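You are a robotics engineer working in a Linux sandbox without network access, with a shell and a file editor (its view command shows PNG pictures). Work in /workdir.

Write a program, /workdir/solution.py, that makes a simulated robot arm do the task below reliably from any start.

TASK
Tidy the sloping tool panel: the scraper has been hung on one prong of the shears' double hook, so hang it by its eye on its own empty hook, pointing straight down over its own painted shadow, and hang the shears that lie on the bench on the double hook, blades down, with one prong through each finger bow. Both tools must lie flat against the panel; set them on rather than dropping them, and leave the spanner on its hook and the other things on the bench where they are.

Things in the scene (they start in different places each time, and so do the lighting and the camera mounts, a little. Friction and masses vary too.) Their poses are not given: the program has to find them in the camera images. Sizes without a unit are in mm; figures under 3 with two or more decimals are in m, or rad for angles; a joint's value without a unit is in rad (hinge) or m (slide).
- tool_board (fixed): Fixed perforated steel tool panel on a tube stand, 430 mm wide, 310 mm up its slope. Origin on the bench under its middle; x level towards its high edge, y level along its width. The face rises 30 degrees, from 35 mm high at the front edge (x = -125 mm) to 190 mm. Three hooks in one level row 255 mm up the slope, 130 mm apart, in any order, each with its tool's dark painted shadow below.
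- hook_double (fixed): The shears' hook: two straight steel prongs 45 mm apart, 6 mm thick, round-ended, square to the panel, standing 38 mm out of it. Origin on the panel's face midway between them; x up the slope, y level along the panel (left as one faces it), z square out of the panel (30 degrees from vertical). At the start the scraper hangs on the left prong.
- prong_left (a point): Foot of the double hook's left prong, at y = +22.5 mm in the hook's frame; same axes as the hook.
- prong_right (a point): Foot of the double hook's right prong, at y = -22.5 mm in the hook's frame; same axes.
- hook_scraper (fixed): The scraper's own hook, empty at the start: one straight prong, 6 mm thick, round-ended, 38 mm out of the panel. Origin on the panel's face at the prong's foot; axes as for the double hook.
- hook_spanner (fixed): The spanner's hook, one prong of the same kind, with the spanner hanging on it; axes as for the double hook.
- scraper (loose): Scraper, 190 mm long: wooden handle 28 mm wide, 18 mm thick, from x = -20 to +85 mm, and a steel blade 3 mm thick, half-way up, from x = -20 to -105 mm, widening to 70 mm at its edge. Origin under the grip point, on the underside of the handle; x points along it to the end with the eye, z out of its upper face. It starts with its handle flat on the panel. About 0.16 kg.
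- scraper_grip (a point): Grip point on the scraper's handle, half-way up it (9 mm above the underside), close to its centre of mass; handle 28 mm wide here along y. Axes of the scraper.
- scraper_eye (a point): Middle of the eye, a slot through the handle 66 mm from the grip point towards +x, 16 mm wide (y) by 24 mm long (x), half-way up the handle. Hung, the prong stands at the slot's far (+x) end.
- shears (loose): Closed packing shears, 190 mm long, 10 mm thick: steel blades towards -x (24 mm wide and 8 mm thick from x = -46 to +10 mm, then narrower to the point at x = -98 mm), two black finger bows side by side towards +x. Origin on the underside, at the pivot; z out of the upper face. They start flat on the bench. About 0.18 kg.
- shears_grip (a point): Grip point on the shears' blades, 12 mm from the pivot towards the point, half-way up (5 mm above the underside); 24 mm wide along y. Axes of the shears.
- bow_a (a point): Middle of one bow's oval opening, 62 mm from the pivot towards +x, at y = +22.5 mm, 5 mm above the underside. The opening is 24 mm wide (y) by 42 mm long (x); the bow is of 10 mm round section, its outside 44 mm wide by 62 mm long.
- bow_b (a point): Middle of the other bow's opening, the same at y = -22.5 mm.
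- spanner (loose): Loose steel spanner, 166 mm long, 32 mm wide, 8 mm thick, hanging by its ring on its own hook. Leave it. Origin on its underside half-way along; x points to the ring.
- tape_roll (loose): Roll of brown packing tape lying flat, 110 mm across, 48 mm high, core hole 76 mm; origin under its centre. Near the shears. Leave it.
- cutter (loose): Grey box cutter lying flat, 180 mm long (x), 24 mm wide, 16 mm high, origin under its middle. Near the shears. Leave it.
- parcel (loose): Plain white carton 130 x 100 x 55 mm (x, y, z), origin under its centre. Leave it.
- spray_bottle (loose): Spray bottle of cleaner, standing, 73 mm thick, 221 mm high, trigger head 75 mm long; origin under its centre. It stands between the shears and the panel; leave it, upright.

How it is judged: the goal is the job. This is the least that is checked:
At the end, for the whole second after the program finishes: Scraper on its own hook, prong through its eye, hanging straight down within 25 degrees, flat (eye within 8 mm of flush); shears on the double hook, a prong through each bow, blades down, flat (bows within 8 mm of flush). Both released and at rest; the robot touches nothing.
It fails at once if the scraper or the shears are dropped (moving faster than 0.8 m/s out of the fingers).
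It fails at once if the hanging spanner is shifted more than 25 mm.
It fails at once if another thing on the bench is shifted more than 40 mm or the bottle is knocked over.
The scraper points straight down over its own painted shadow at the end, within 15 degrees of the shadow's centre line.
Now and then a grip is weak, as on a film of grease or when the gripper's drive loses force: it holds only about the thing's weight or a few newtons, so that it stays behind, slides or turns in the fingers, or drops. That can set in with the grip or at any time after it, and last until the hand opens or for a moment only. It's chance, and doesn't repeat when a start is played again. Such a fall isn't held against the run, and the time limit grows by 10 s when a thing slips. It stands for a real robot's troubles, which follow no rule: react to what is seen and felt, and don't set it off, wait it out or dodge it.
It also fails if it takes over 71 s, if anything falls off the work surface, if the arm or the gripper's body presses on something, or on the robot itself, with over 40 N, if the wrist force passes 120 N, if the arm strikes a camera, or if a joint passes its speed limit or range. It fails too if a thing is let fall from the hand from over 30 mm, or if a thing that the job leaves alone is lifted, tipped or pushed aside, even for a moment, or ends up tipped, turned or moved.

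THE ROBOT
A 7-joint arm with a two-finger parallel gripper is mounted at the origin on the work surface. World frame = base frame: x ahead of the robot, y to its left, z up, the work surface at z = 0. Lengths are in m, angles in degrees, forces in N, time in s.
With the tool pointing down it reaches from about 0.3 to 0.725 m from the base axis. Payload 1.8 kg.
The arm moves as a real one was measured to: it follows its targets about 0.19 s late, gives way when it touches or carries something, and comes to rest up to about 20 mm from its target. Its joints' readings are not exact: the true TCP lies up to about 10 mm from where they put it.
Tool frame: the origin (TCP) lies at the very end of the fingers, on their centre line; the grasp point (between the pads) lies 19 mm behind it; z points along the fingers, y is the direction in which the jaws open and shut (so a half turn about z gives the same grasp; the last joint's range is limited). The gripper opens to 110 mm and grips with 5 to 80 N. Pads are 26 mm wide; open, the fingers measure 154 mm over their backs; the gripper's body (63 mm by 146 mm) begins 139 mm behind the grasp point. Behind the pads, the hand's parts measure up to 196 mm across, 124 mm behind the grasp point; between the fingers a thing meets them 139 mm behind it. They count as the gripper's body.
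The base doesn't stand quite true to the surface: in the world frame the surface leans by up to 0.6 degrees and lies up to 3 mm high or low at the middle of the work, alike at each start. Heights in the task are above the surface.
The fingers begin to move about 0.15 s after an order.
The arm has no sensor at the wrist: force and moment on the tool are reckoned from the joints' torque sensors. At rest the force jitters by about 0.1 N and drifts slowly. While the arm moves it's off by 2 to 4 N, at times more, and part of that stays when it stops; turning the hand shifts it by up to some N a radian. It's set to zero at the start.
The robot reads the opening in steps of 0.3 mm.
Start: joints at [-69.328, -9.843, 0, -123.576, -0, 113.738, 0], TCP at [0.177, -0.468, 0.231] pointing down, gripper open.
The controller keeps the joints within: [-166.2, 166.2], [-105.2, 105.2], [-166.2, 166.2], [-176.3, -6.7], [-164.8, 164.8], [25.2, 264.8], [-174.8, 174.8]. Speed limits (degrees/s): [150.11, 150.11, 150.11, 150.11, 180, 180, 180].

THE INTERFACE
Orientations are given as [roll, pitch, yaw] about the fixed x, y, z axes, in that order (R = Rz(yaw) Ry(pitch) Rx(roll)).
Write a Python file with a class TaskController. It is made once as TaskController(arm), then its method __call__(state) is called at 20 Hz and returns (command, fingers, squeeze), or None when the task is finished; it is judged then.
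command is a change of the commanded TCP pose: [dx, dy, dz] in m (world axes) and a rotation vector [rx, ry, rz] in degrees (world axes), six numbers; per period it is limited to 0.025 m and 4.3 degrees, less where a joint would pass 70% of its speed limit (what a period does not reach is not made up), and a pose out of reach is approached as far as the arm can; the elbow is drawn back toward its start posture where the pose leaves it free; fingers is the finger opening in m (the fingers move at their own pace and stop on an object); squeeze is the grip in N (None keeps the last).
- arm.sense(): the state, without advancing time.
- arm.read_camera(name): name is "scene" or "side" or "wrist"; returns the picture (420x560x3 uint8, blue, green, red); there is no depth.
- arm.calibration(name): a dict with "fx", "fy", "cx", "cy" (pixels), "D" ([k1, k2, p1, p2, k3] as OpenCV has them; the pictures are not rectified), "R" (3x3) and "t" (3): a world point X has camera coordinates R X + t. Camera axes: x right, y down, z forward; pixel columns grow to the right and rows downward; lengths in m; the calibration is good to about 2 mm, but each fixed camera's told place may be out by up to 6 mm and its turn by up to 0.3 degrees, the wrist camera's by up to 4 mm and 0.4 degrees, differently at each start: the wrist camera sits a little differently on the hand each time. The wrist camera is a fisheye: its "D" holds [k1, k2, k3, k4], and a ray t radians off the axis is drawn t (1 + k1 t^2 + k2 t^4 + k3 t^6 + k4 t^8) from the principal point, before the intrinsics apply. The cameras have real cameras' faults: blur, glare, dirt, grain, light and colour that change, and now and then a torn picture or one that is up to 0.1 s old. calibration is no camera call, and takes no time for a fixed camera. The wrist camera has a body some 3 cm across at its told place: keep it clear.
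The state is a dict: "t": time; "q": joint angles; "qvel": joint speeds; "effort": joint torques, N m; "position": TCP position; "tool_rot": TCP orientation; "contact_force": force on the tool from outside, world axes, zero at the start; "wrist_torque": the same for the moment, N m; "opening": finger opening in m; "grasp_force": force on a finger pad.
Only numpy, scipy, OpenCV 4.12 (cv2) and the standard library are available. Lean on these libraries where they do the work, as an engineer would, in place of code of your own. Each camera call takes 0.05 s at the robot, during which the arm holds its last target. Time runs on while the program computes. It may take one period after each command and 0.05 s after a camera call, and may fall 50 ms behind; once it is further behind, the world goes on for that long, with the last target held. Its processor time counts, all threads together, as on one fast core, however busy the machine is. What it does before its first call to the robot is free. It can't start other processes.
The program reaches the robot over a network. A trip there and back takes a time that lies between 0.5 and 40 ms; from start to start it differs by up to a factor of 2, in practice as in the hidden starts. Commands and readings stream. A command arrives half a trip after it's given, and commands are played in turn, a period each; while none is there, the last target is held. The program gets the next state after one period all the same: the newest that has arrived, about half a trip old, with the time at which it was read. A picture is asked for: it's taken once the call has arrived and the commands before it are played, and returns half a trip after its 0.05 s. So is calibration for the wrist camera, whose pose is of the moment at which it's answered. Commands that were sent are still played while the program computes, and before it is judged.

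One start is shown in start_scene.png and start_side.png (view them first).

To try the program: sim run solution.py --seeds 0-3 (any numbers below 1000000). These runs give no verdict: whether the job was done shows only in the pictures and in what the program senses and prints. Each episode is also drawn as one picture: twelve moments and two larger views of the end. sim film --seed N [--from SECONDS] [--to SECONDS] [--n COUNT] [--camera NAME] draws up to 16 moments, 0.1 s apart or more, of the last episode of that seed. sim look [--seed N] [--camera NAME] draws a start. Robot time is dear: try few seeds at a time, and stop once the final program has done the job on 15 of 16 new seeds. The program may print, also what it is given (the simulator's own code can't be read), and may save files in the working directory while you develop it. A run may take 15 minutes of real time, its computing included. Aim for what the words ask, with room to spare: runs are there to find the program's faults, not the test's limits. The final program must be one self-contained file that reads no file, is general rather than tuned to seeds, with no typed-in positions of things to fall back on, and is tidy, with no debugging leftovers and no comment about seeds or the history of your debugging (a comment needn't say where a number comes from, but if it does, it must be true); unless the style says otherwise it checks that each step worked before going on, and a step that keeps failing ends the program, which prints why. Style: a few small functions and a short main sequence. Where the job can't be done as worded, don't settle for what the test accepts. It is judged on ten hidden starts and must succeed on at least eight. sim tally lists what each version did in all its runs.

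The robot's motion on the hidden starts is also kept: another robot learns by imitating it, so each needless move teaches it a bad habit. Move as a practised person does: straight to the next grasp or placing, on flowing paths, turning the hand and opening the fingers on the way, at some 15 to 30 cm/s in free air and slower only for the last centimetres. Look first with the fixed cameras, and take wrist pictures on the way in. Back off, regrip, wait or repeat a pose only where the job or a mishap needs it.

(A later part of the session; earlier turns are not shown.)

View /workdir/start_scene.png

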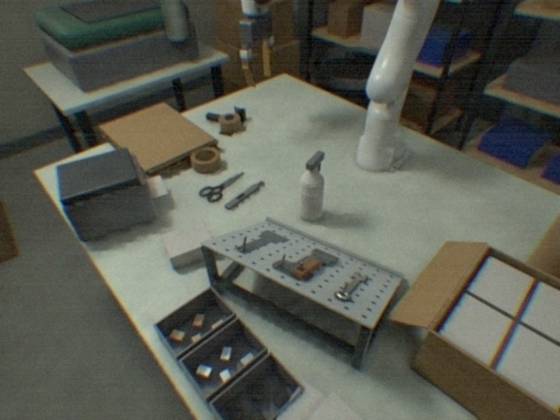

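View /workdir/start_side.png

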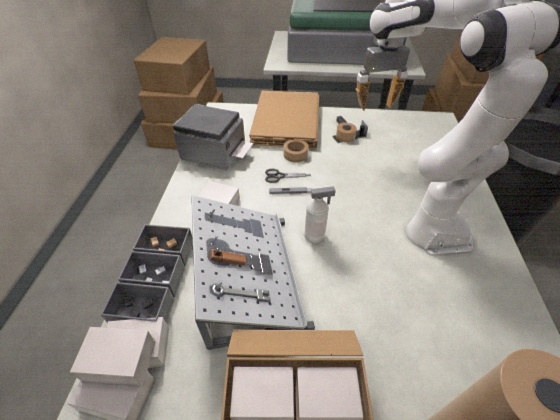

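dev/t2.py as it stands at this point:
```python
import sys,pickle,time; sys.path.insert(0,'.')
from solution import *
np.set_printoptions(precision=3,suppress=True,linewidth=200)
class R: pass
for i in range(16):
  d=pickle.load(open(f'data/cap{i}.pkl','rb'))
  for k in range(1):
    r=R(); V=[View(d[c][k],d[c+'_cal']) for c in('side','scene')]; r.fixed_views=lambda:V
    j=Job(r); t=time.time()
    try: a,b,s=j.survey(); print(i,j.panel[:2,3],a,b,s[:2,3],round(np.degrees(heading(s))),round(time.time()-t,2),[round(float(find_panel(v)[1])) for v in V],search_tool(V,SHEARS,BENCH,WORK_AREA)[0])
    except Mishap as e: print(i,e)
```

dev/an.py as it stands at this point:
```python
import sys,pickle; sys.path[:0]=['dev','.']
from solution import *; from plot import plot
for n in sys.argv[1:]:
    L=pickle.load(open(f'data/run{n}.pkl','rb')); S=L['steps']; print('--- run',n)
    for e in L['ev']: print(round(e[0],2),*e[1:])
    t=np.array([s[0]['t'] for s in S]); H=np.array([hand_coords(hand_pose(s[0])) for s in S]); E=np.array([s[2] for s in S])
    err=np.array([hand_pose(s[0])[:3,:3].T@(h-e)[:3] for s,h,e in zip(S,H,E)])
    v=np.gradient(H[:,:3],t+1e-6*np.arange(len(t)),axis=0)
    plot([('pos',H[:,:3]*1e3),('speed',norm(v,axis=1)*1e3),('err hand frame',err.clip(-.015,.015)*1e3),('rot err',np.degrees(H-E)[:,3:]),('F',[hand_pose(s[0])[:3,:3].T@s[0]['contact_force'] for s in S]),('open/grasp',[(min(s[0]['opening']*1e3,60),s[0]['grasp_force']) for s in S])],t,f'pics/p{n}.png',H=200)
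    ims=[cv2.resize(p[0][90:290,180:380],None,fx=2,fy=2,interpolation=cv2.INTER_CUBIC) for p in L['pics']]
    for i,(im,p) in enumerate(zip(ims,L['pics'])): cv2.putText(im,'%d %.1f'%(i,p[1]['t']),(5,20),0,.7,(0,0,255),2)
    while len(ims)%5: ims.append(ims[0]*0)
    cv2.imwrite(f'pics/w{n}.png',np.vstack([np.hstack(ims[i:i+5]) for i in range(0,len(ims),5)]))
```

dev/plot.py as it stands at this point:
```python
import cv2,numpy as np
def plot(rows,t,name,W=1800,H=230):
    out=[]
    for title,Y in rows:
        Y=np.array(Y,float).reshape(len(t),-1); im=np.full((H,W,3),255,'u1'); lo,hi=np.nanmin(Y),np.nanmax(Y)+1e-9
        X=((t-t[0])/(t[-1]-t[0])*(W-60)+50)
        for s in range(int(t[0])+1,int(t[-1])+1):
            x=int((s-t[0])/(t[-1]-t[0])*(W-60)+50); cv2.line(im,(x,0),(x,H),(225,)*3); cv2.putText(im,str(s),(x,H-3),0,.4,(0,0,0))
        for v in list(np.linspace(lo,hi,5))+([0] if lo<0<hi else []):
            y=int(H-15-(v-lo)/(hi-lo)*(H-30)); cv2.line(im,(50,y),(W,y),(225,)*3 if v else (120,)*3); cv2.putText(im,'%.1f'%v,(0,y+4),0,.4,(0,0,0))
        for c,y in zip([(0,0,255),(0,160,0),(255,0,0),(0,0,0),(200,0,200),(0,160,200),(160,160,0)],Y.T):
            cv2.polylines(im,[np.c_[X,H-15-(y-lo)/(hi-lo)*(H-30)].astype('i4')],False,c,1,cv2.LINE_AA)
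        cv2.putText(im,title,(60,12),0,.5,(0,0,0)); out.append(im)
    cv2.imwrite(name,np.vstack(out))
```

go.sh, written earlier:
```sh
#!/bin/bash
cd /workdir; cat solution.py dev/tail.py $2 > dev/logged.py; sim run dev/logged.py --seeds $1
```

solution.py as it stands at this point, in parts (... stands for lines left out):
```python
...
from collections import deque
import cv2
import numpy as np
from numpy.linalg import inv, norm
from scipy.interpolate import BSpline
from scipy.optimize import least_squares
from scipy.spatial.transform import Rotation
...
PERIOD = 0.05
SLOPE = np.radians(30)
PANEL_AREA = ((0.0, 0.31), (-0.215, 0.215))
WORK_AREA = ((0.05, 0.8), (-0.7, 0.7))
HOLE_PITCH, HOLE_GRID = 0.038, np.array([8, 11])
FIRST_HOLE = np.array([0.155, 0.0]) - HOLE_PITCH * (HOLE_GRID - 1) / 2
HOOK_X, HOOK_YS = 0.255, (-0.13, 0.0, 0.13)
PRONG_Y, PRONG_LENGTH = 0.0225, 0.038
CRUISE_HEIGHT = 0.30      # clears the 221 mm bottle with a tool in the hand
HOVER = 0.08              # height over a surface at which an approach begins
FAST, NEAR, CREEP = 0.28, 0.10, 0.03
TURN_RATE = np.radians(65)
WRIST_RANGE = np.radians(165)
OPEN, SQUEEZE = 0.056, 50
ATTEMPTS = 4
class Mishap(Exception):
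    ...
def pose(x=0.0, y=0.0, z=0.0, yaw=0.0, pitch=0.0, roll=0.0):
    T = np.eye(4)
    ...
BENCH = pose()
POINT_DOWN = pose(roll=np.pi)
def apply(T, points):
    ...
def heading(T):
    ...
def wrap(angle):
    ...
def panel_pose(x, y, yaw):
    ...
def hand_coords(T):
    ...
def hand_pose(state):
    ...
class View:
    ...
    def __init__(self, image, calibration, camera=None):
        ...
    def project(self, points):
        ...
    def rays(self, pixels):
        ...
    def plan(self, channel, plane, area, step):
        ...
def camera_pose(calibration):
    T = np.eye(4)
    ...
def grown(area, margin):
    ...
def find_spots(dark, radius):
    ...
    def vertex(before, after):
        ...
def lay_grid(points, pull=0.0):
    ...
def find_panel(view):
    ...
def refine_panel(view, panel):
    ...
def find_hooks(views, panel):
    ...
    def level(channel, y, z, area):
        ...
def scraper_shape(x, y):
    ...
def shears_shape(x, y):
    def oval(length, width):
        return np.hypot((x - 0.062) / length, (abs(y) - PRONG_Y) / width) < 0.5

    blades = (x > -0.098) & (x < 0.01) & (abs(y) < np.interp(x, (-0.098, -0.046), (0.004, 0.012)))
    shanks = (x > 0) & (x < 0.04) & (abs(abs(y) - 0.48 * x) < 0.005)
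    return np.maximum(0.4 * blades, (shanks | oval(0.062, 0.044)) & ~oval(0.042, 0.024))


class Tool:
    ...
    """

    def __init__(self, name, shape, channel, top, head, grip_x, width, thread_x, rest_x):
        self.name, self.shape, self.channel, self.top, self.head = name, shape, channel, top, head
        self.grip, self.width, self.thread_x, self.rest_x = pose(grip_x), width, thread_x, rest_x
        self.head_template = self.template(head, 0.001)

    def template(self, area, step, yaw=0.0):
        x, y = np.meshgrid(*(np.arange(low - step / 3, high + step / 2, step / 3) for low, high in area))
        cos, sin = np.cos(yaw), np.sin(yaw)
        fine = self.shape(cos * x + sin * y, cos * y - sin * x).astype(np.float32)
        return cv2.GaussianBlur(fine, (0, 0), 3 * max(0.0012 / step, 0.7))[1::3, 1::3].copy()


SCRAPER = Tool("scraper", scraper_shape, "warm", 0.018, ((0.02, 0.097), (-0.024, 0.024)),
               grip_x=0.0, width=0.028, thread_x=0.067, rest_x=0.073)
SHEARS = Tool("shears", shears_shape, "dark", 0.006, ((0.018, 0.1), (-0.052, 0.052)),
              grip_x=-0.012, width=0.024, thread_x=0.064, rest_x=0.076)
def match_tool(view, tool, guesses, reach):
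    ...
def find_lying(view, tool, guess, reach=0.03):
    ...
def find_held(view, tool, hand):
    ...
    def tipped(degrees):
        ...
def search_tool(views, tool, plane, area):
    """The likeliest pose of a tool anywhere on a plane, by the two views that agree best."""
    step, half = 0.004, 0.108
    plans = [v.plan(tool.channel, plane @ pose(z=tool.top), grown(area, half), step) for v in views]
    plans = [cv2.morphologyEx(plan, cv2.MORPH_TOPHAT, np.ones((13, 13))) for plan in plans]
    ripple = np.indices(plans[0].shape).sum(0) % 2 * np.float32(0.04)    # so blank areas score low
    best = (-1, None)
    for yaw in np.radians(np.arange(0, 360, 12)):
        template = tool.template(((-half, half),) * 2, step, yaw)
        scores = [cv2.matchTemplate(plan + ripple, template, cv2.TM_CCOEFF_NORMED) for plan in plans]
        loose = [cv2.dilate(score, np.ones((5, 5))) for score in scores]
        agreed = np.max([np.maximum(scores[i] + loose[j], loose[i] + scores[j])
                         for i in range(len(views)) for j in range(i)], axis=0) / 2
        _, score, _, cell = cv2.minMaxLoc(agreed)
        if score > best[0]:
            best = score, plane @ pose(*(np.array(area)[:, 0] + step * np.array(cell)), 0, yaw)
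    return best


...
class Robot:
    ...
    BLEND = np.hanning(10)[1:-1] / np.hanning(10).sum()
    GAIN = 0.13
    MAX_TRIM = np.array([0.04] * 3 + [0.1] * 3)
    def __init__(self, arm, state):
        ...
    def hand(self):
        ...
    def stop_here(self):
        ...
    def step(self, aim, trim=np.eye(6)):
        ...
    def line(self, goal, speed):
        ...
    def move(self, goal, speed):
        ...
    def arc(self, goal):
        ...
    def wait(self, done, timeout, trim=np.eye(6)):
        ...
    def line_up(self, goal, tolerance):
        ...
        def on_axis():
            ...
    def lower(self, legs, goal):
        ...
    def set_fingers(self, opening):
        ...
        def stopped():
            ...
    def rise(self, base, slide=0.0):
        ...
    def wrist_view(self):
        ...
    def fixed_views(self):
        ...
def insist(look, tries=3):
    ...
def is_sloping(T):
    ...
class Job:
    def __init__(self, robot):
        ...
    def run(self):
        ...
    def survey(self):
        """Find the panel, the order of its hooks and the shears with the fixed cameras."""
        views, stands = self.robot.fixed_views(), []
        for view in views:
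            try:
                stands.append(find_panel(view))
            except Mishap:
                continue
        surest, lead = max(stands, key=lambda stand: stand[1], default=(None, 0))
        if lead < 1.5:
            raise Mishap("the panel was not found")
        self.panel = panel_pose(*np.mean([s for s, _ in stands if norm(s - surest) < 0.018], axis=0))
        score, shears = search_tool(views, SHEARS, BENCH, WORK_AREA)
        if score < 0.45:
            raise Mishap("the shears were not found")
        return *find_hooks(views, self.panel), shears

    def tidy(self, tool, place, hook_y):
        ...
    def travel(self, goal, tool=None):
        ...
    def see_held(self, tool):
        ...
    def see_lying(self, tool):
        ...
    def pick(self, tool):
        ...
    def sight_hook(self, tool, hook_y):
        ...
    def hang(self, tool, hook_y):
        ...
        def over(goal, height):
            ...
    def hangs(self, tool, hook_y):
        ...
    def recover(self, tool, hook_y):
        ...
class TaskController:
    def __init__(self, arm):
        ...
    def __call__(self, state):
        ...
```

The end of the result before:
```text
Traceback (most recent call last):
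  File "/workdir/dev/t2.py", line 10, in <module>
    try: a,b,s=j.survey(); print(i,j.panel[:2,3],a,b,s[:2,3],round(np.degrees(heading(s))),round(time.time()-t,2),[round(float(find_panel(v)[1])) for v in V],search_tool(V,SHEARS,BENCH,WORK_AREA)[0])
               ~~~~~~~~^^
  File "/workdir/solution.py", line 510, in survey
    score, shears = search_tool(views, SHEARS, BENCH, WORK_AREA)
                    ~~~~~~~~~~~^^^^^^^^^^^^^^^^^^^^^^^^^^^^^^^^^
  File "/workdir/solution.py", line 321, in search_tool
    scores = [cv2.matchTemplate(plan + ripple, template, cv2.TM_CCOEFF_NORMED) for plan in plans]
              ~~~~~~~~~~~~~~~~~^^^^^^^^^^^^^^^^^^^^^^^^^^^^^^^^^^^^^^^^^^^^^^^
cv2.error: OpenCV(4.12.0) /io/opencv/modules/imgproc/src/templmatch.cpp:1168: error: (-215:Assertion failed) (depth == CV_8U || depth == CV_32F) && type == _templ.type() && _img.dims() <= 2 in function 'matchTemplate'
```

```bash
cd /workdir; sed -i 's/ripple = np.indices(plans\[0\].shape).sum(0) % 2 \* np.float32(0.04) /ripple = np.float32(np.indices(plans[0].shape).sum(0) % 2 * 0.04) /' solution.py; python3 dev/t2.py
```

```text
0 [0.457 0.209] 0.13 -0.13 [ 0.458 -0.24 ] 24 0.33 [8, 0] 0.7128428816795349
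1 [0.446 0.179] -0.13 0.13 [ 0.53  -0.292] 60 0.21 [6, 6] 0.7919836640357971
2 [0.449 0.213] 0.0 -0.13 [ 0.478 -0.24 ] 36 0.2 [8, 6] 0.7182583808898926
3 [0.474 0.214] 0.0 0.13 [ 0.51  -0.284] 72 0.2 [7, 0] 0.8359189033508301
4 [0.476 0.222] 0.13 0.0 [ 0.526 -0.236] 0 0.2 [8, 0] 0.7172730565071106
5 [0.476 0.232] -0.13 0.0 [ 0.474 -0.208] 24 0.26 [6, 0] 0.7712588310241699
6 [0.445 0.245] 0.13 -0.13 [ 0.49  -0.188] 36 0.23 [4, 0] 0.7113736867904663
7 [0.463 0.244] 0.13 0.0 [ 0.466 -0.3  ] -72 0.21 [4, 5] 0.6683238744735718
8 [0.459 0.216] 0.13 -0.13 [ 0.522 -0.312] -36 0.2 [7, 0] 0.6416813135147095
9 [0.475 0.171] 0.13 0.0 [ 0.498 -0.292] -36 0.24 [7, 0] 0.6771373748779297
10 [0.497 0.185] -0.13 0.0 [ 0.474 -0.212] 72 0.24 [6, 0] 0.7727973461151123
11 [0.439 0.221] 0.0 -0.13 [ 0.498 -0.26 ] 12 0.2 [8, 0] 0.6492915153503418
12 [0.491 0.178] 0.0 0.13 [ 0.49 -0.2 ] -12 0.25 [8, 1] 0.6785449385643005
13 [0.448 0.25 ] 0.13 0.0 [ 0.57  -0.088] -120 0.21 [3, 0] 0.6922540664672852
14 [0.46 0.25] 0.13 -0.13 [ 0.474 -0.196] 72 0.21 [4, 0] 0.7939969301223755
15 [0.474 0.238] 0.13 -0.13 [ 0.51  -0.192] 36 0.21 [6, 0] 0.7812333106994629
```

```bash
cd /workdir; cat > dev/t3.py <<'E'
import sys,pickle,time; sys.path.insert(0,'.')
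from solution import *
import solution as S
np.set_printoptions(precision=2,suppress=True,linewidth=200)
truth=[(.458,-.24,22),(.53,-.29,60),(.48,-.24,38),(.51,-.284,72),(.526,-.236,0),(.474,-.208,27),(.49,-.188,38),(.466,-.3,-72),(.52,-.312,-33),(.495,-.292,-33),(.474,-.21,70),(.498,-.26,12),(.49,-.2,-12),(.512,-.192,60),(.474,-.196,72),(.51,-.192,38)]
def run(V,half,cx,blade,k,band):
    step=.004; area=WORK_AREA
    def shape(x,y):
        m=shears_shape(x+cx,y); return np.where(m==.4,blade,m)
    tool=Tool('',shape,'dark',.006,SHEARS.head,0,0,0,0)
    plans=[v.plan('dark',pose(z=.006),grown(area,half),step) for v in V]
    if k: plans=[cv2.morphologyEx(p,cv2.MORPH_TOPHAT,np.ones((k,k))) for p in plans]
    f=(lambda p:p-cv2.GaussianBlur(p,(0,0),band)) if band else (lambda p:p)
    rip=np.float32(np.indices(plans[0].shape).sum(0)%2*.04); plans=[f(p)+rip for p in plans]; out=[]
    for yaw in np.radians(np.arange(0,360,12)):
        t=f(tool.template(((-half,half),)*2,step,yaw))
        s=[cv2.dilate(cv2.matchTemplate(p,t,cv2.TM_CCOEFF_NORMED),np.ones((5,5))) for p in plans]
        out.append((s[0]+s[1])/2)
    return np.array(out)
D=[pickle.load(open(f'data/cap{i}.pkl','rb')) for i in range(16)]
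for cfg in [(.108,0,.4,13,0),(.108,0,.2,13,0),(.108,0,.4,9,3),(.108,0,.2,0,3),(.064,.05,.2,9,0),(.064,.05,.2,9,3),(.064,.05,.2,0,3),(.064,.05,.2,0,2),(.08,.04,.2,0,2),(.064,.05,.2,9,2)]:
    r=[]
    for d,(x,y,a) in zip(D,truth):
        o=run([View(d[c][1],d[c+'_cal']) for c in('side','scene')],*cfg)
        A,Y,X=np.meshgrid(np.arange(0,360,12),-.7+.004*np.arange(o.shape[1]),.05+.004*np.arange(o.shape[2]),indexing='ij',sparse=True)
        near=(np.hypot(X-x-cfg[1]*np.cos(np.radians(a)),Y-y-cfg[1]*np.sin(np.radians(a)))<.05)&(abs((A-a+180)%360-180)<25)
        r.append((o[near].max(),o[~near].max()))
    r=np.array(r); print(cfg,r[:,0].min().round(2),r[:,1].max().round(2),r[:,0]-r[:,1])
E
python3 dev/t3.py
```

```text
(0.108, 0, 0.4, 13, 0) 0.64 0.7 [ 0.05  0.13  0.08  0.14  0.06  0.07  0.09  0.13  0.02  0.04  0.16  0.04  0.02 -0.04  0.14  0.12]
(0.108, 0, 0.2, 13, 0) 0.64 0.74 [ 0.01  0.05  0.02  0.06 -0.01  0.01  0.04  0.07 -0.01 -0.04  0.1   0.   -0.05 -0.05  0.08  0.05]
(0.108, 0, 0.4, 9, 3) 0.63 0.68 [0.02 0.12 0.03 0.14 0.09 0.09 0.11 0.14 0.07 0.05 0.18 0.09 0.09 0.04 0.1  0.12]
(0.108, 0, 0.2, 0, 3) 0.63 0.7 [-0.    0.07  0.01  0.08  0.04  0.04  0.1   0.12  0.13  0.05  0.14  0.07  0.05  0.02  0.08  0.08]
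(0.064, 0.05, 0.2, 9, 0) 0.82 0.72 [0.18 0.22 0.21 0.2  0.18 0.2  0.2  0.18 0.2  0.17 0.23 0.16 0.2  0.21 0.22 0.23]
(0.064, 0.05, 0.2, 9, 3) 0.75 0.72 [0.1  0.16 0.12 0.15 0.13 0.11 0.13 0.14 0.15 0.11 0.17 0.1  0.14 0.14 0.15 0.15]
(0.064, 0.05, 0.2, 0, 3) 0.77 0.73 [0.1  0.16 0.12 0.15 0.14 0.1  0.15 0.14 0.17 0.13 0.17 0.12 0.15 0.13 0.15 0.16]
(0.064, 0.05, 0.2, 0, 2) 0.73 0.71 [0.09 0.16 0.11 0.14 0.12 0.09 0.13 0.14 0.16 0.12 0.17 0.1  0.13 0.13 0.15 0.15]
(0.08, 0.04, 0.2, 0, 2) 0.7 0.69 [0.08 0.16 0.08 0.17 0.12 0.1  0.12 0.1  0.09 0.1  0.19 0.13 0.16 0.08 0.18 0.16]
(0.064, 0.05, 0.2, 9, 2) 0.71 0.7 [0.09 0.16 0.1  0.14 0.12 0.09 0.11 0.14 0.15 0.1  0.17 0.09 0.13 0.13 0.14 0.15]
```

```bash
cd /workdir; python3 - <<'E'
s=open('solution.py').read()
s=s.replace("step, half = 0.004, 0.108","step, half, middle = 0.004, 0.064, 0.044")
s=s.replace("np.ones((13, 13))","np.ones((9, 9))")
s=s.replace("template = tool.template(((-half, half),) * 2, step, yaw)","template = tool.template(((-half, half),) * 2, step, yaw, middle)")
s=s.replace("step * np.array(cell)), 0, yaw)\n","step * np.array(cell)), 0, yaw) @ pose(-middle)\n")
s=s.replace("def template(self, area, step, yaw=0.0):","def template(self, area, step, yaw=0.0, middle=0.0):")
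s=s.replace("self.shape(cos * x + sin * y, cos","self.shape(cos * x + sin * y + middle, cos")
s=s.replace("np.maximum(0.4 * blades","np.maximum(0.2 * blades").replace("if score < 0.45:","if score < 0.65:")
open('solution.py','w').write(s)
E
python3 dev/t2.py; dev/go.sh 0-1; python3 dev/an.py 0 1
```

```text
0 [0.457 0.209] 0.13 -0.13 [ 0.455 -0.229] 12 0.25 [8, 0] 0.8592685461044312
1 [0.446 0.179] -0.13 0.13 [ 0.528 -0.29 ] 60 0.2 [6, 6] 0.8892713785171509
2 [0.449 0.213] 0.0 -0.13 [ 0.478 -0.242] 36 0.2 [8, 6] 0.807065486907959
3 [0.474 0.214] 0.0 0.13 [ 0.508 -0.286] 72 0.25 [7, 0] 0.878389835357666
4 [0.476 0.222] 0.13 0.0 [ 0.526 -0.236] 0 0.19 [8, 0] 0.8872305154800415
5 [0.476 0.232] -0.13 0.0 [ 0.474 -0.206] 24 0.24 [6, 0] 0.900970458984375
6 [0.445 0.245] 0.13 -0.13 [ 0.482 -0.186] 36 0.21 [4, 0] 0.8295971751213074
7 [0.463 0.244] 0.13 0.0 [ 0.468 -0.302] -72 0.19 [4, 5] 0.8508892059326172
8 [0.459 0.216] 0.13 -0.13 [ 0.522 -0.31 ] -36 0.19 [7, 0] 0.8379223942756653
9 [0.475 0.171] 0.13 0.0 [ 0.498 -0.29 ] -36 0.19 [7, 0] 0.8265243768692017
10 [0.497 0.185] -0.13 0.0 [ 0.472 -0.21 ] 72 0.19 [6, 0] 0.8947583436965942
11 [0.439 0.221] 0.0 -0.13 [ 0.495 -0.261] 12 0.19 [8, 0] 0.8859665393829346
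12 [0.491 0.178] 0.0 0.13 [ 0.491 -0.199] -12 0.22 [8, 1] 0.8708525896072388
13 [0.448 0.25 ] 0.13 0.0 [ 0.512 -0.19 ] 60 0.19 [3, 0] 0.8743699789047241
14 [0.46 0.25] 0.13 -0.13 [ 0.472 -0.194] 72 0.18 [4, 0] 0.8955637216567993
15 [0.474 0.238] 0.13 -0.13 [ 0.51 -0.19] 36 0.19 [6, 0] 0.9036315679550171
seed 0: ran (29.22 s, 0.22 s of it while the program computed)
  peaks (forces smoothed over 0.04 s; joint_speed as a share of its limit): {'wrist_N': 14.31, 'joint_speed': 0.45}
  printed:
    done: both tools were seen hanging on their hooks
    log 1
seed 1: ran (29.53 s, 0.17 s of it while the program computed)
  peaks (forces smoothed over 0.04 s; joint_speed as a share of its limit): {'wrist_N': 11.19, 'joint_speed': 0.32}
  printed:
    done: both tools were seen hanging on their hooks
    log 0
seed 0 drawn, picture: /workdir/pics/film_20_0.png
seed 1 drawn, picture: /workdir/pics/film_20_1.png
2 run
--- run 0
0.1 search_tool (0.88, [508.4, -285.8, 0.0, 72.0, 0.0, 0.0]) -1
4.23 refine_panel [6.9, -2.8, -0.7, 0.5, -0.4, -0.4] 0
4.23   score 0.963 0
4.23 find_lying [-2.0, 0.2, 0.0, -0.2, 0.0, 0.0] 0
5.73 touch [0.1, 0.0, 1.0, -0.2, 0.0, 0.0] -1
8.78 refine_panel [2.1, 4.5, 2.8, -0.0, -0.4, 0.7] 1
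8.78   score 0.963 1
8.78   score 0.966 1
8.78 find_held [-3.3, 3.6, 0.0, -0.3, 0.0, 0.0] 1
11.18 touch [1.4, -0.5, -0.8, 0.3, -0.1, -0.1] -1
12.63 refine_panel [-1.8, -0.4, 3.8, -0.0, -0.0, -0.0] 2
12.63   score 0.902 2
12.63 find_lying [-1.8, -0.7, 0.0, 0.1, 0.0, 0.0] 2
12.63 HANGS (True, [-1.8, -0.5, 0.0, 0.1, 0.0, 0.0]) -1
16.53   score 0.845 3
16.53 find_lying [-14.7, -7.2, 0.0, -0.1, 0.0, 0.0] 3
18.53 touch [-0.7, -0.8, 0.4, 0.2, 0.1, 0.3] -1
20.53   score 0.864 4
20.53   score 0.85 4
20.53 find_held [15.9, 2.9, -0.0, 0.1, 0.0, -0.0] 4
23.63 refine_panel [-0.3, -4.7, -3.9, 0.1, 0.3, -0.8] 5
23.63   score 0.726 5
23.63   score 0.69 5
23.63 find_held [15.2, 1.8, -0.0, 0.5, 0.0, -0.0] 5
26.38 touch [1.1, -1.1, -0.6, -0.1, -0.0, -0.1] -1
27.83 refine_panel [-2.0, 1.2, 4.1, 0.0, -0.2, 0.2] 6
27.83   score 0.741 6
27.83 find_lying [-4.1, -6.9, 0.0, 3.2, 0.0, -0.0] 6
27.83 HANGS (True, [-4.3, -2.7, 0.0, 3.2, 0.0, 0.0]) -1
--- run 1
0.1 search_tool (0.86, [455.0, -229.1, 0.0, 12.0, 0.0, 0.0]) -1
4.57 refine_panel [10.6, 1.1, -4.1, 0.4, -0.6, 1.0] 0
4.57   score 0.932 0
4.57 find_lying [-1.8, 0.8, 0.0, -0.5, 0.0, -0.0] 0
6.17 touch [-0.1, 0.3, 0.2, -0.1, 0.0, -0.0] -1
10.03 refine_panel [-2.9, -7.3, 3.5, 0.2, 0.3, -1.3] 1
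10.03   score 0.941 1
10.03   score 0.939 1
10.03 find_held [-5.0, -0.1, 0.0, -0.4, 0.0, 0.0] 1
12.57 touch [1.3, -0.4, -1.5, 0.0, -0.1, 0.1] -1
14.03 refine_panel [-1.4, 0.7, 4.3, -0.0, -0.4, 0.3] 2
14.03   score 0.947 2
14.03 find_lying [-1.2, -1.9, 0.0, 0.4, 0.0, 0.0] 2
14.03 HANGS (True, [-1.2, -1.4, -0.0, 0.4, 0.0, 0.0]) -1
16.82   score 0.837 3
16.82 find_lying [5.2, -18.0, 0.0, 5.5, 0.0, 0.0] 3
18.88 touch [1.3, -1.6, 0.6, 0.2, 0.1, 0.2] -1
20.88   score 0.783 4
20.88   score 0.773 4
20.88 find_held [9.4, -1.2, 0.0, 1.9, 0.0, 0.0] 4
23.88 refine_panel [4.0, 7.2, -7.3, -0.2, 0.3, 1.1] 5
23.88   score 0.734 5
23.88   score 0.72 5
23.88 find_held [8.9, -0.7, 0.0, 1.5, 0.0, -0.0] 5
26.07 touch [1.2, 0.6, 0.6, -0.0, -0.1, 0.0] -1
27.52 refine_panel [-2.1, -1.0, 6.5, 0.2, -0.4, -0.2] 6
27.52   score 0.772 6
27.52 find_lying [-4.8, -3.3, -0.0, 1.2, 0.0, 0.0] 6
27.52 HANGS (True, [-4.8, -1.6, -0.0, 1.2, 0.0, 0.0]) -1
```

View /workdir/pics/film_20_0.png

View /workdir/pics/w0.png

View /workdir/pics/p1.png

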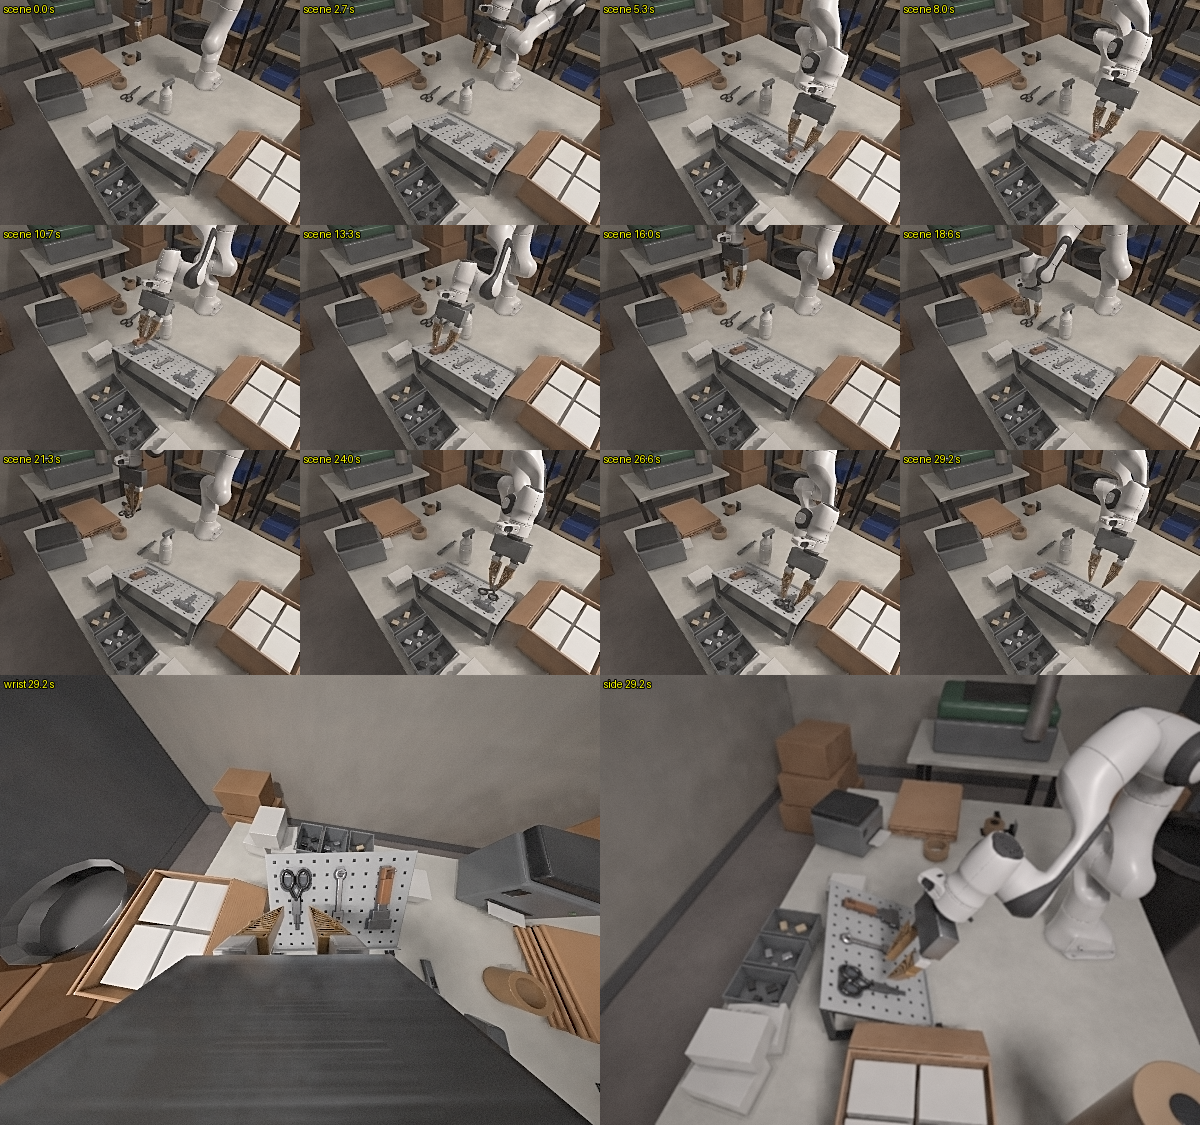

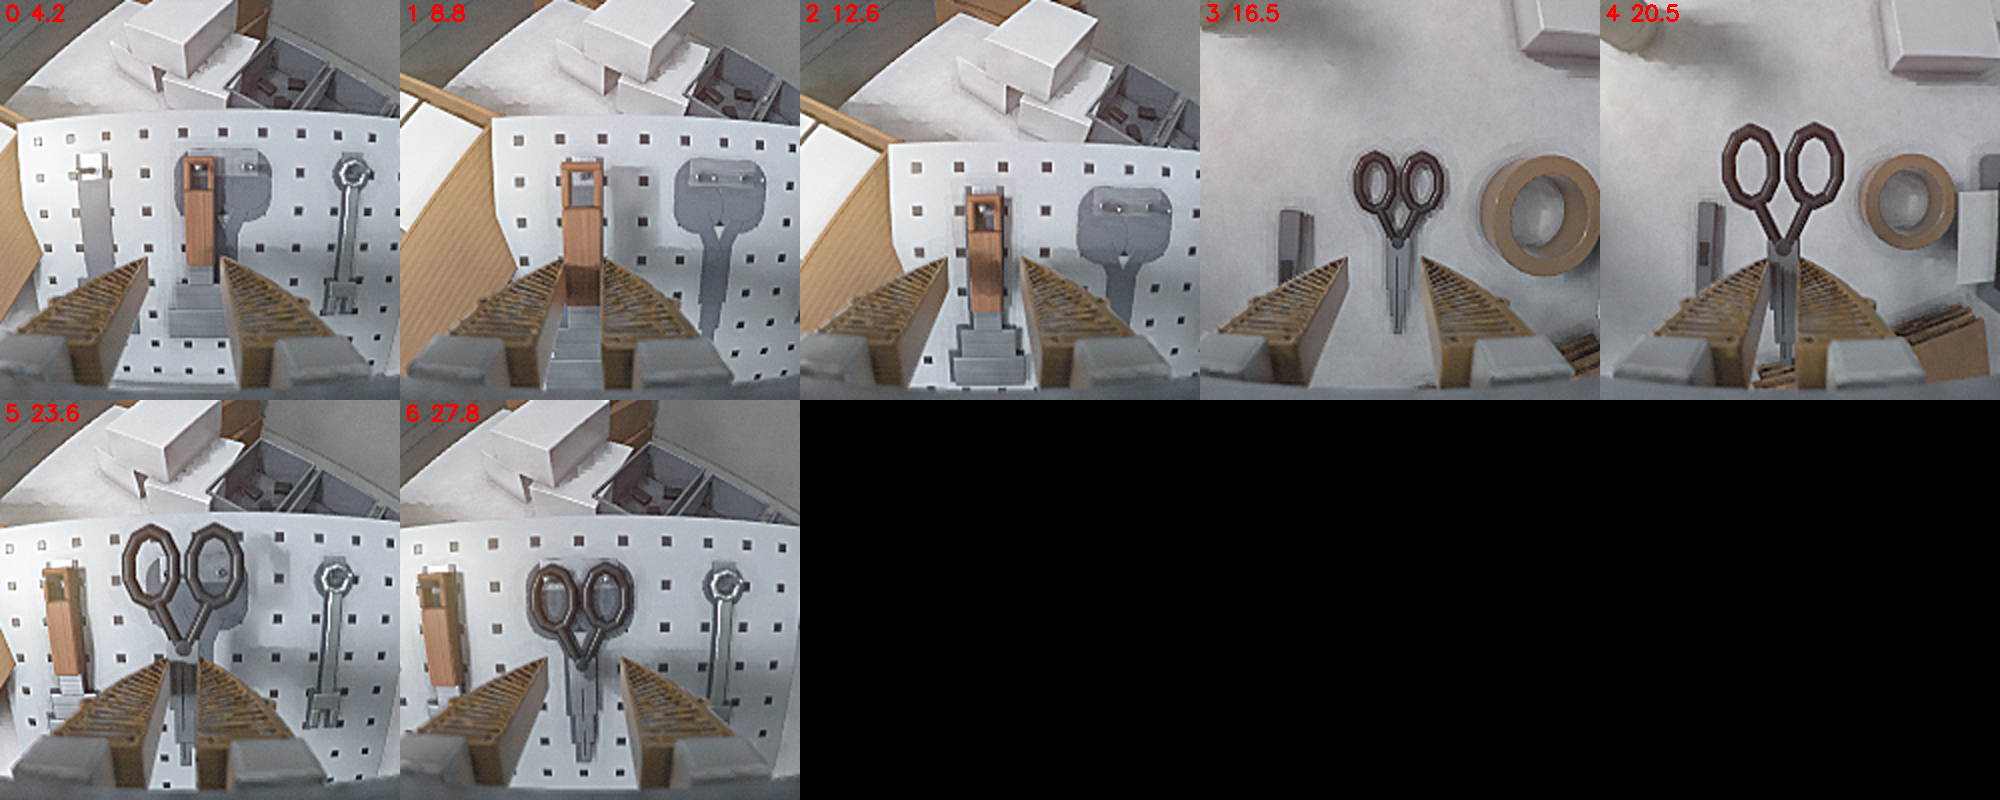

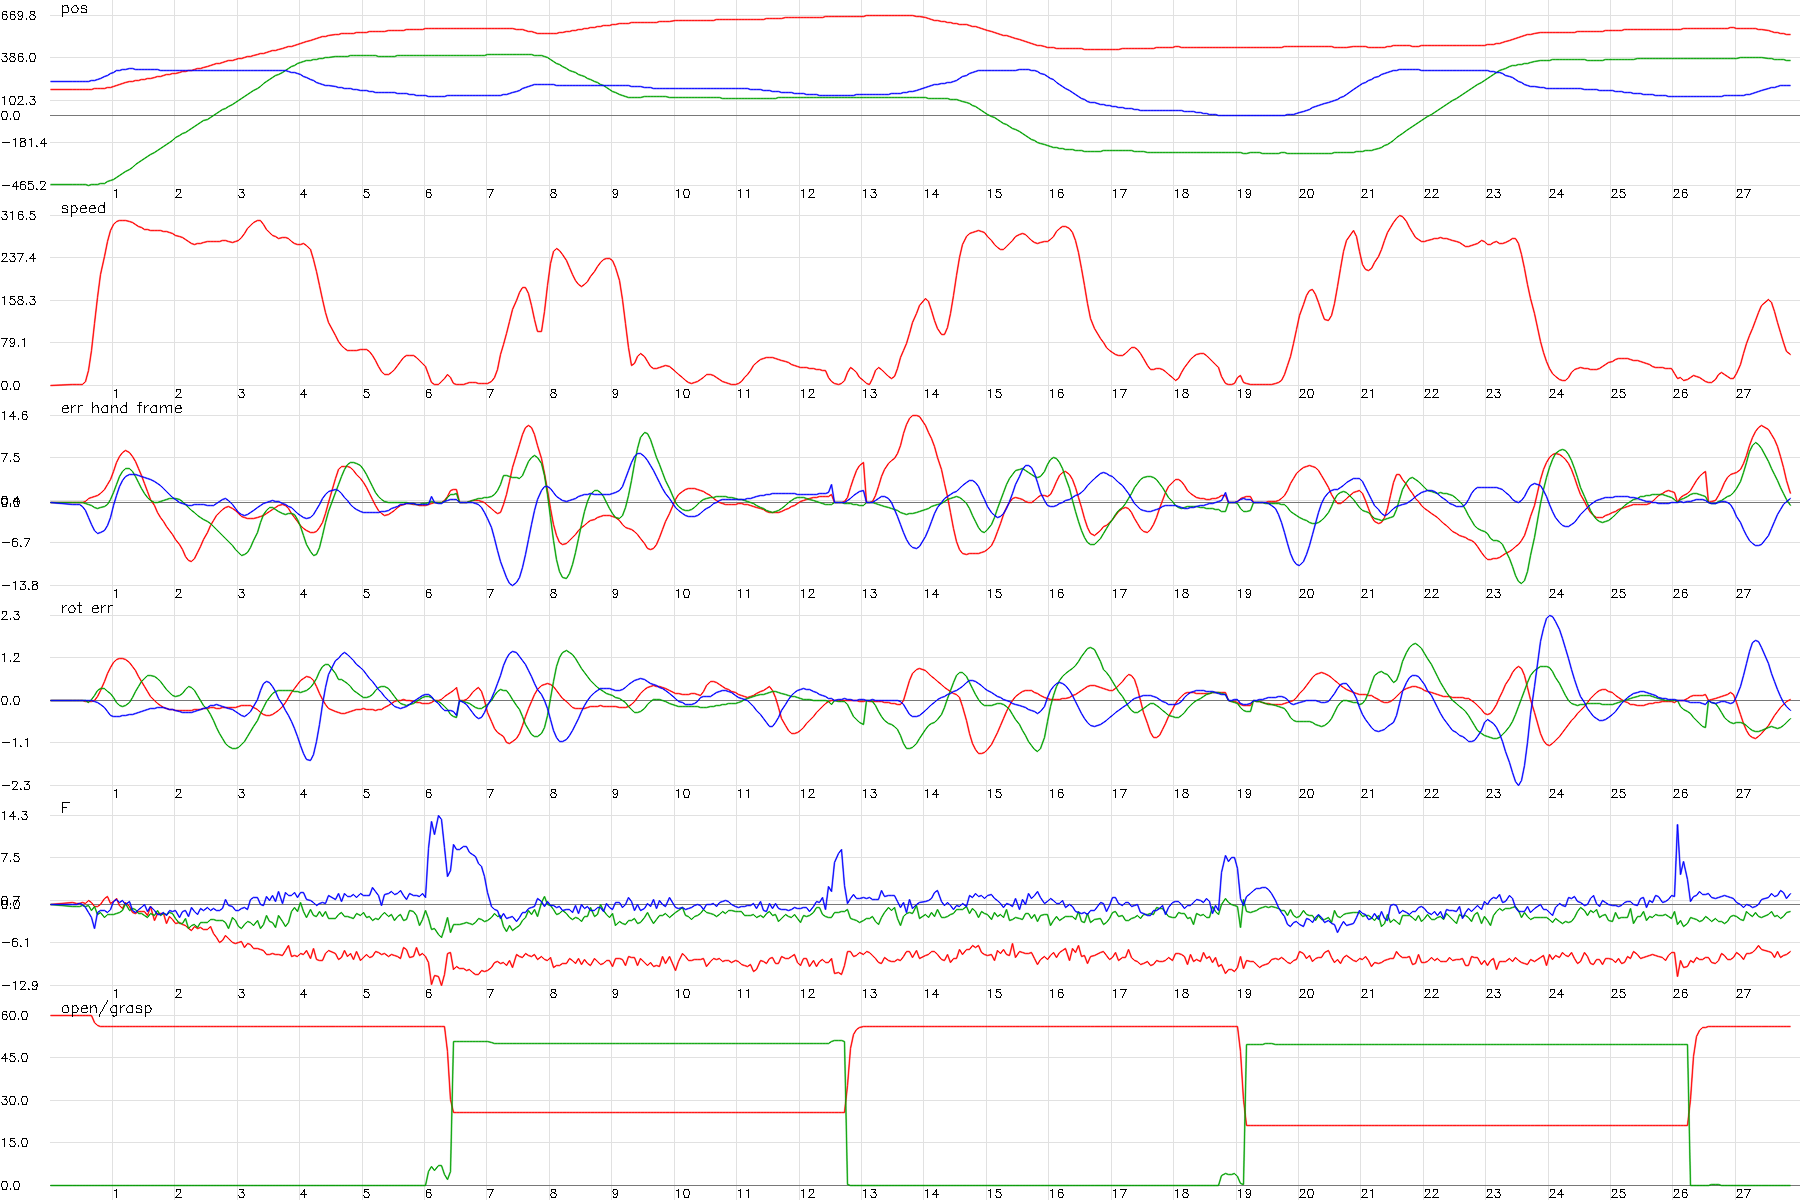

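```bash
cd /workdir; cat > dev/fr.py <<'E'
import sys,pickle; sys.path[:0]=['dev','.']
from solution import *; from plot import plot
from scipy.signal import lfilter
np.set_printoptions(precision=4,suppress=True,linewidth=200)
DH=[(0,.333,0),(0,0,-90),(0,.316,90),(.0825,0,90),(-.0825,.384,-90),(0,0,90),(.088,0,90)]
def jac(q,p):
    T=np.eye(4); J=[]
    for (a,d,al),t in zip(DH,np.radians(q)):
        T=T@pose(a,roll=np.radians(al))@pose(z=d,yaw=t); J.append(np.r_[np.cross(T[:3,2],p-T[:3,3]),T[:3,2]])
    return np.array(J).T,T
def diff(A,B): return np.r_[A[:3,3]-B[:3,3],Rotation.from_matrix(A[:3,:3]@B[:3,:3].T).as_rotvec()]
X=[];Y=[];runs=[]
for n in sys.argv[1:]:
    S=pickle.load(open(f'data/run{n}.pkl','rb'))['steps']
    t=np.array([s[0]['t'] for s in S]); E=np.array([s[2] for s in S]); tr=np.array([s[3] for s in S])
    trf=lfilter([0,0,0,.116],[1,-1.535,.651],tr,axis=0)
    d=np.array([diff(pose(*(e+f)),hand_pose(s[0])) for s,e,f in zip(S,E,trf)])
    Js=[jac(s[0]['q'],s[0]['position'])[0] for s in S]
    qd=np.radians([s[0]['qvel'] for s in S]); Q=np.radians([s[0]['q'] for s in S]); qdd=np.gradient(cv2.blur(qd,(1,3)),.05,axis=0)
    if n==sys.argv[1]:
        print(inv(jac(S[0][0]['q'],S[0][0]['position'])[1])@hand_pose(S[0][0]))
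        dq=np.array([np.linalg.pinv(J)@x for J,x in zip(Js,d)])
        plot([('q%d'%(i+1),np.c_[np.degrees(dq[:,i]),np.tanh(qd[:,i]/.02)*.5,qd[:,i]]) for i in range(7)],t,'pics/z.png',H=170)
    runs.append((d,Js,qd,qdd,Q))
W=np.array([1,1,1,.15,.15,.15])
for name,feat in [('none',lambda qd,qdd:[qd*0+1]),('sign',lambda qd,qdd:[qd*0+1,np.tanh(qd/.02)]),('sign.05',lambda qd,qdd:[qd*0+1,np.tanh(qd/.05)]),('sign.005',lambda qd,qdd:[qd*0+1,np.tanh(qd/.007)]),('sv',lambda qd,qdd:[qd*0+1,np.tanh(qd/.02),qd]),('sva',lambda qd,qdd:[qd*0+1,np.tanh(qd/.02),qd,qdd])]:
  for d,Js,qd,qdd,Q in runs:
    A=np.concatenate([np.hstack([W[:,None]*J*f for f in feat(v,a)]) for J,v,a in zip(Js,qd,qdd)]); b=(d*W).ravel()
    c=np.linalg.solve(A.T@A+1e-2*np.eye(A.shape[1]),A.T@b); print(name,(b-A@c).reshape(-1,6).std(0)*1e3,c[7:])
E
python3 dev/fr.py 0 1
```

View /workdir/pics/z.png

```text
[[ 1.     -0.      0.      0.    ]
 [-0.     -1.      0.     -0.    ]
 [ 0.     -0.     -1.      0.3483]
 [ 0.      0.      0.      1.    ]]
none [7.5137 4.5359 3.9489 1.2814 1.8372 1.9289] []
none [7.4109 5.0952 4.2836 1.6562 1.9717 1.5399] []
sign [5.346  3.2688 4.5996 1.0741 1.5997 1.0534] [-0.0034  0.0061 -0.0033  0.008   0.008   0.0166  0.0131]
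sign [5.2554 3.1154 4.6775 1.4843 2.0061 0.8452] [-0.0004  0.0074 -0.0037  0.0085  0.0039  0.0183  0.0119]
sign.05 [5.432  3.3203 4.65   1.1183 1.6626 1.0898] [-0.0034  0.0065 -0.0036  0.0093  0.0078  0.0174  0.0132]
sign.05 [5.4063 3.0629 4.6791 1.4892 2.0568 0.8401] [-0.0003  0.0082 -0.0039  0.0097  0.004   0.0199  0.0127]
sign.005 [5.4072 3.2855 4.6228 1.0737 1.5999 1.0712] [-0.0034  0.0052 -0.0031  0.0069  0.0076  0.0153  0.0125]
sign.005 [5.2209 3.1743 4.7572 1.4813 1.9909 0.8735] [-0.0005  0.0062 -0.0037  0.0077  0.0035  0.0167  0.0113]
sv [4.6352 2.8316 4.5231 1.0383 1.5057 1.0156] [ 0.0022  0.003   0.0053  0.0041  0.0159  0.0201  0.0196 -0.0182  0.0221 -0.0537  0.0324 -0.0383  0.0011 -0.0217]
sv [5.0092 2.5659 4.7558 1.2737 1.7816 0.9295] [ 0.0028  0.0036 -0.0011  0.0053  0.0116  0.0149  0.0135 -0.0164  0.0204 -0.0155  0.0283 -0.0292  0.0182 -0.0132]
sva [4.4277 2.8872 4.333  1.0674 1.5217 0.9624] [ 0.0032  0.0029  0.0055  0.0036  0.018   0.0209  0.0217 -0.0221  0.0223 -0.0532  0.0325 -0.0398  0.0013 -0.0263 -0.0079 -0.002  -0.0009 -0.0051 -0.017  -0.0083 -0.0101]
sva [4.9473 2.4328 4.6483 1.2176 1.7626 0.9806] [ 0.0024  0.0037 -0.0009  0.0054  0.0123  0.0163  0.015  -0.0164  0.0198 -0.017   0.0246 -0.0293  0.0159 -0.0181  0.0017 -0.0018  0.0017 -0.0056 -0.0095 -0.0062 -0.0081]
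```

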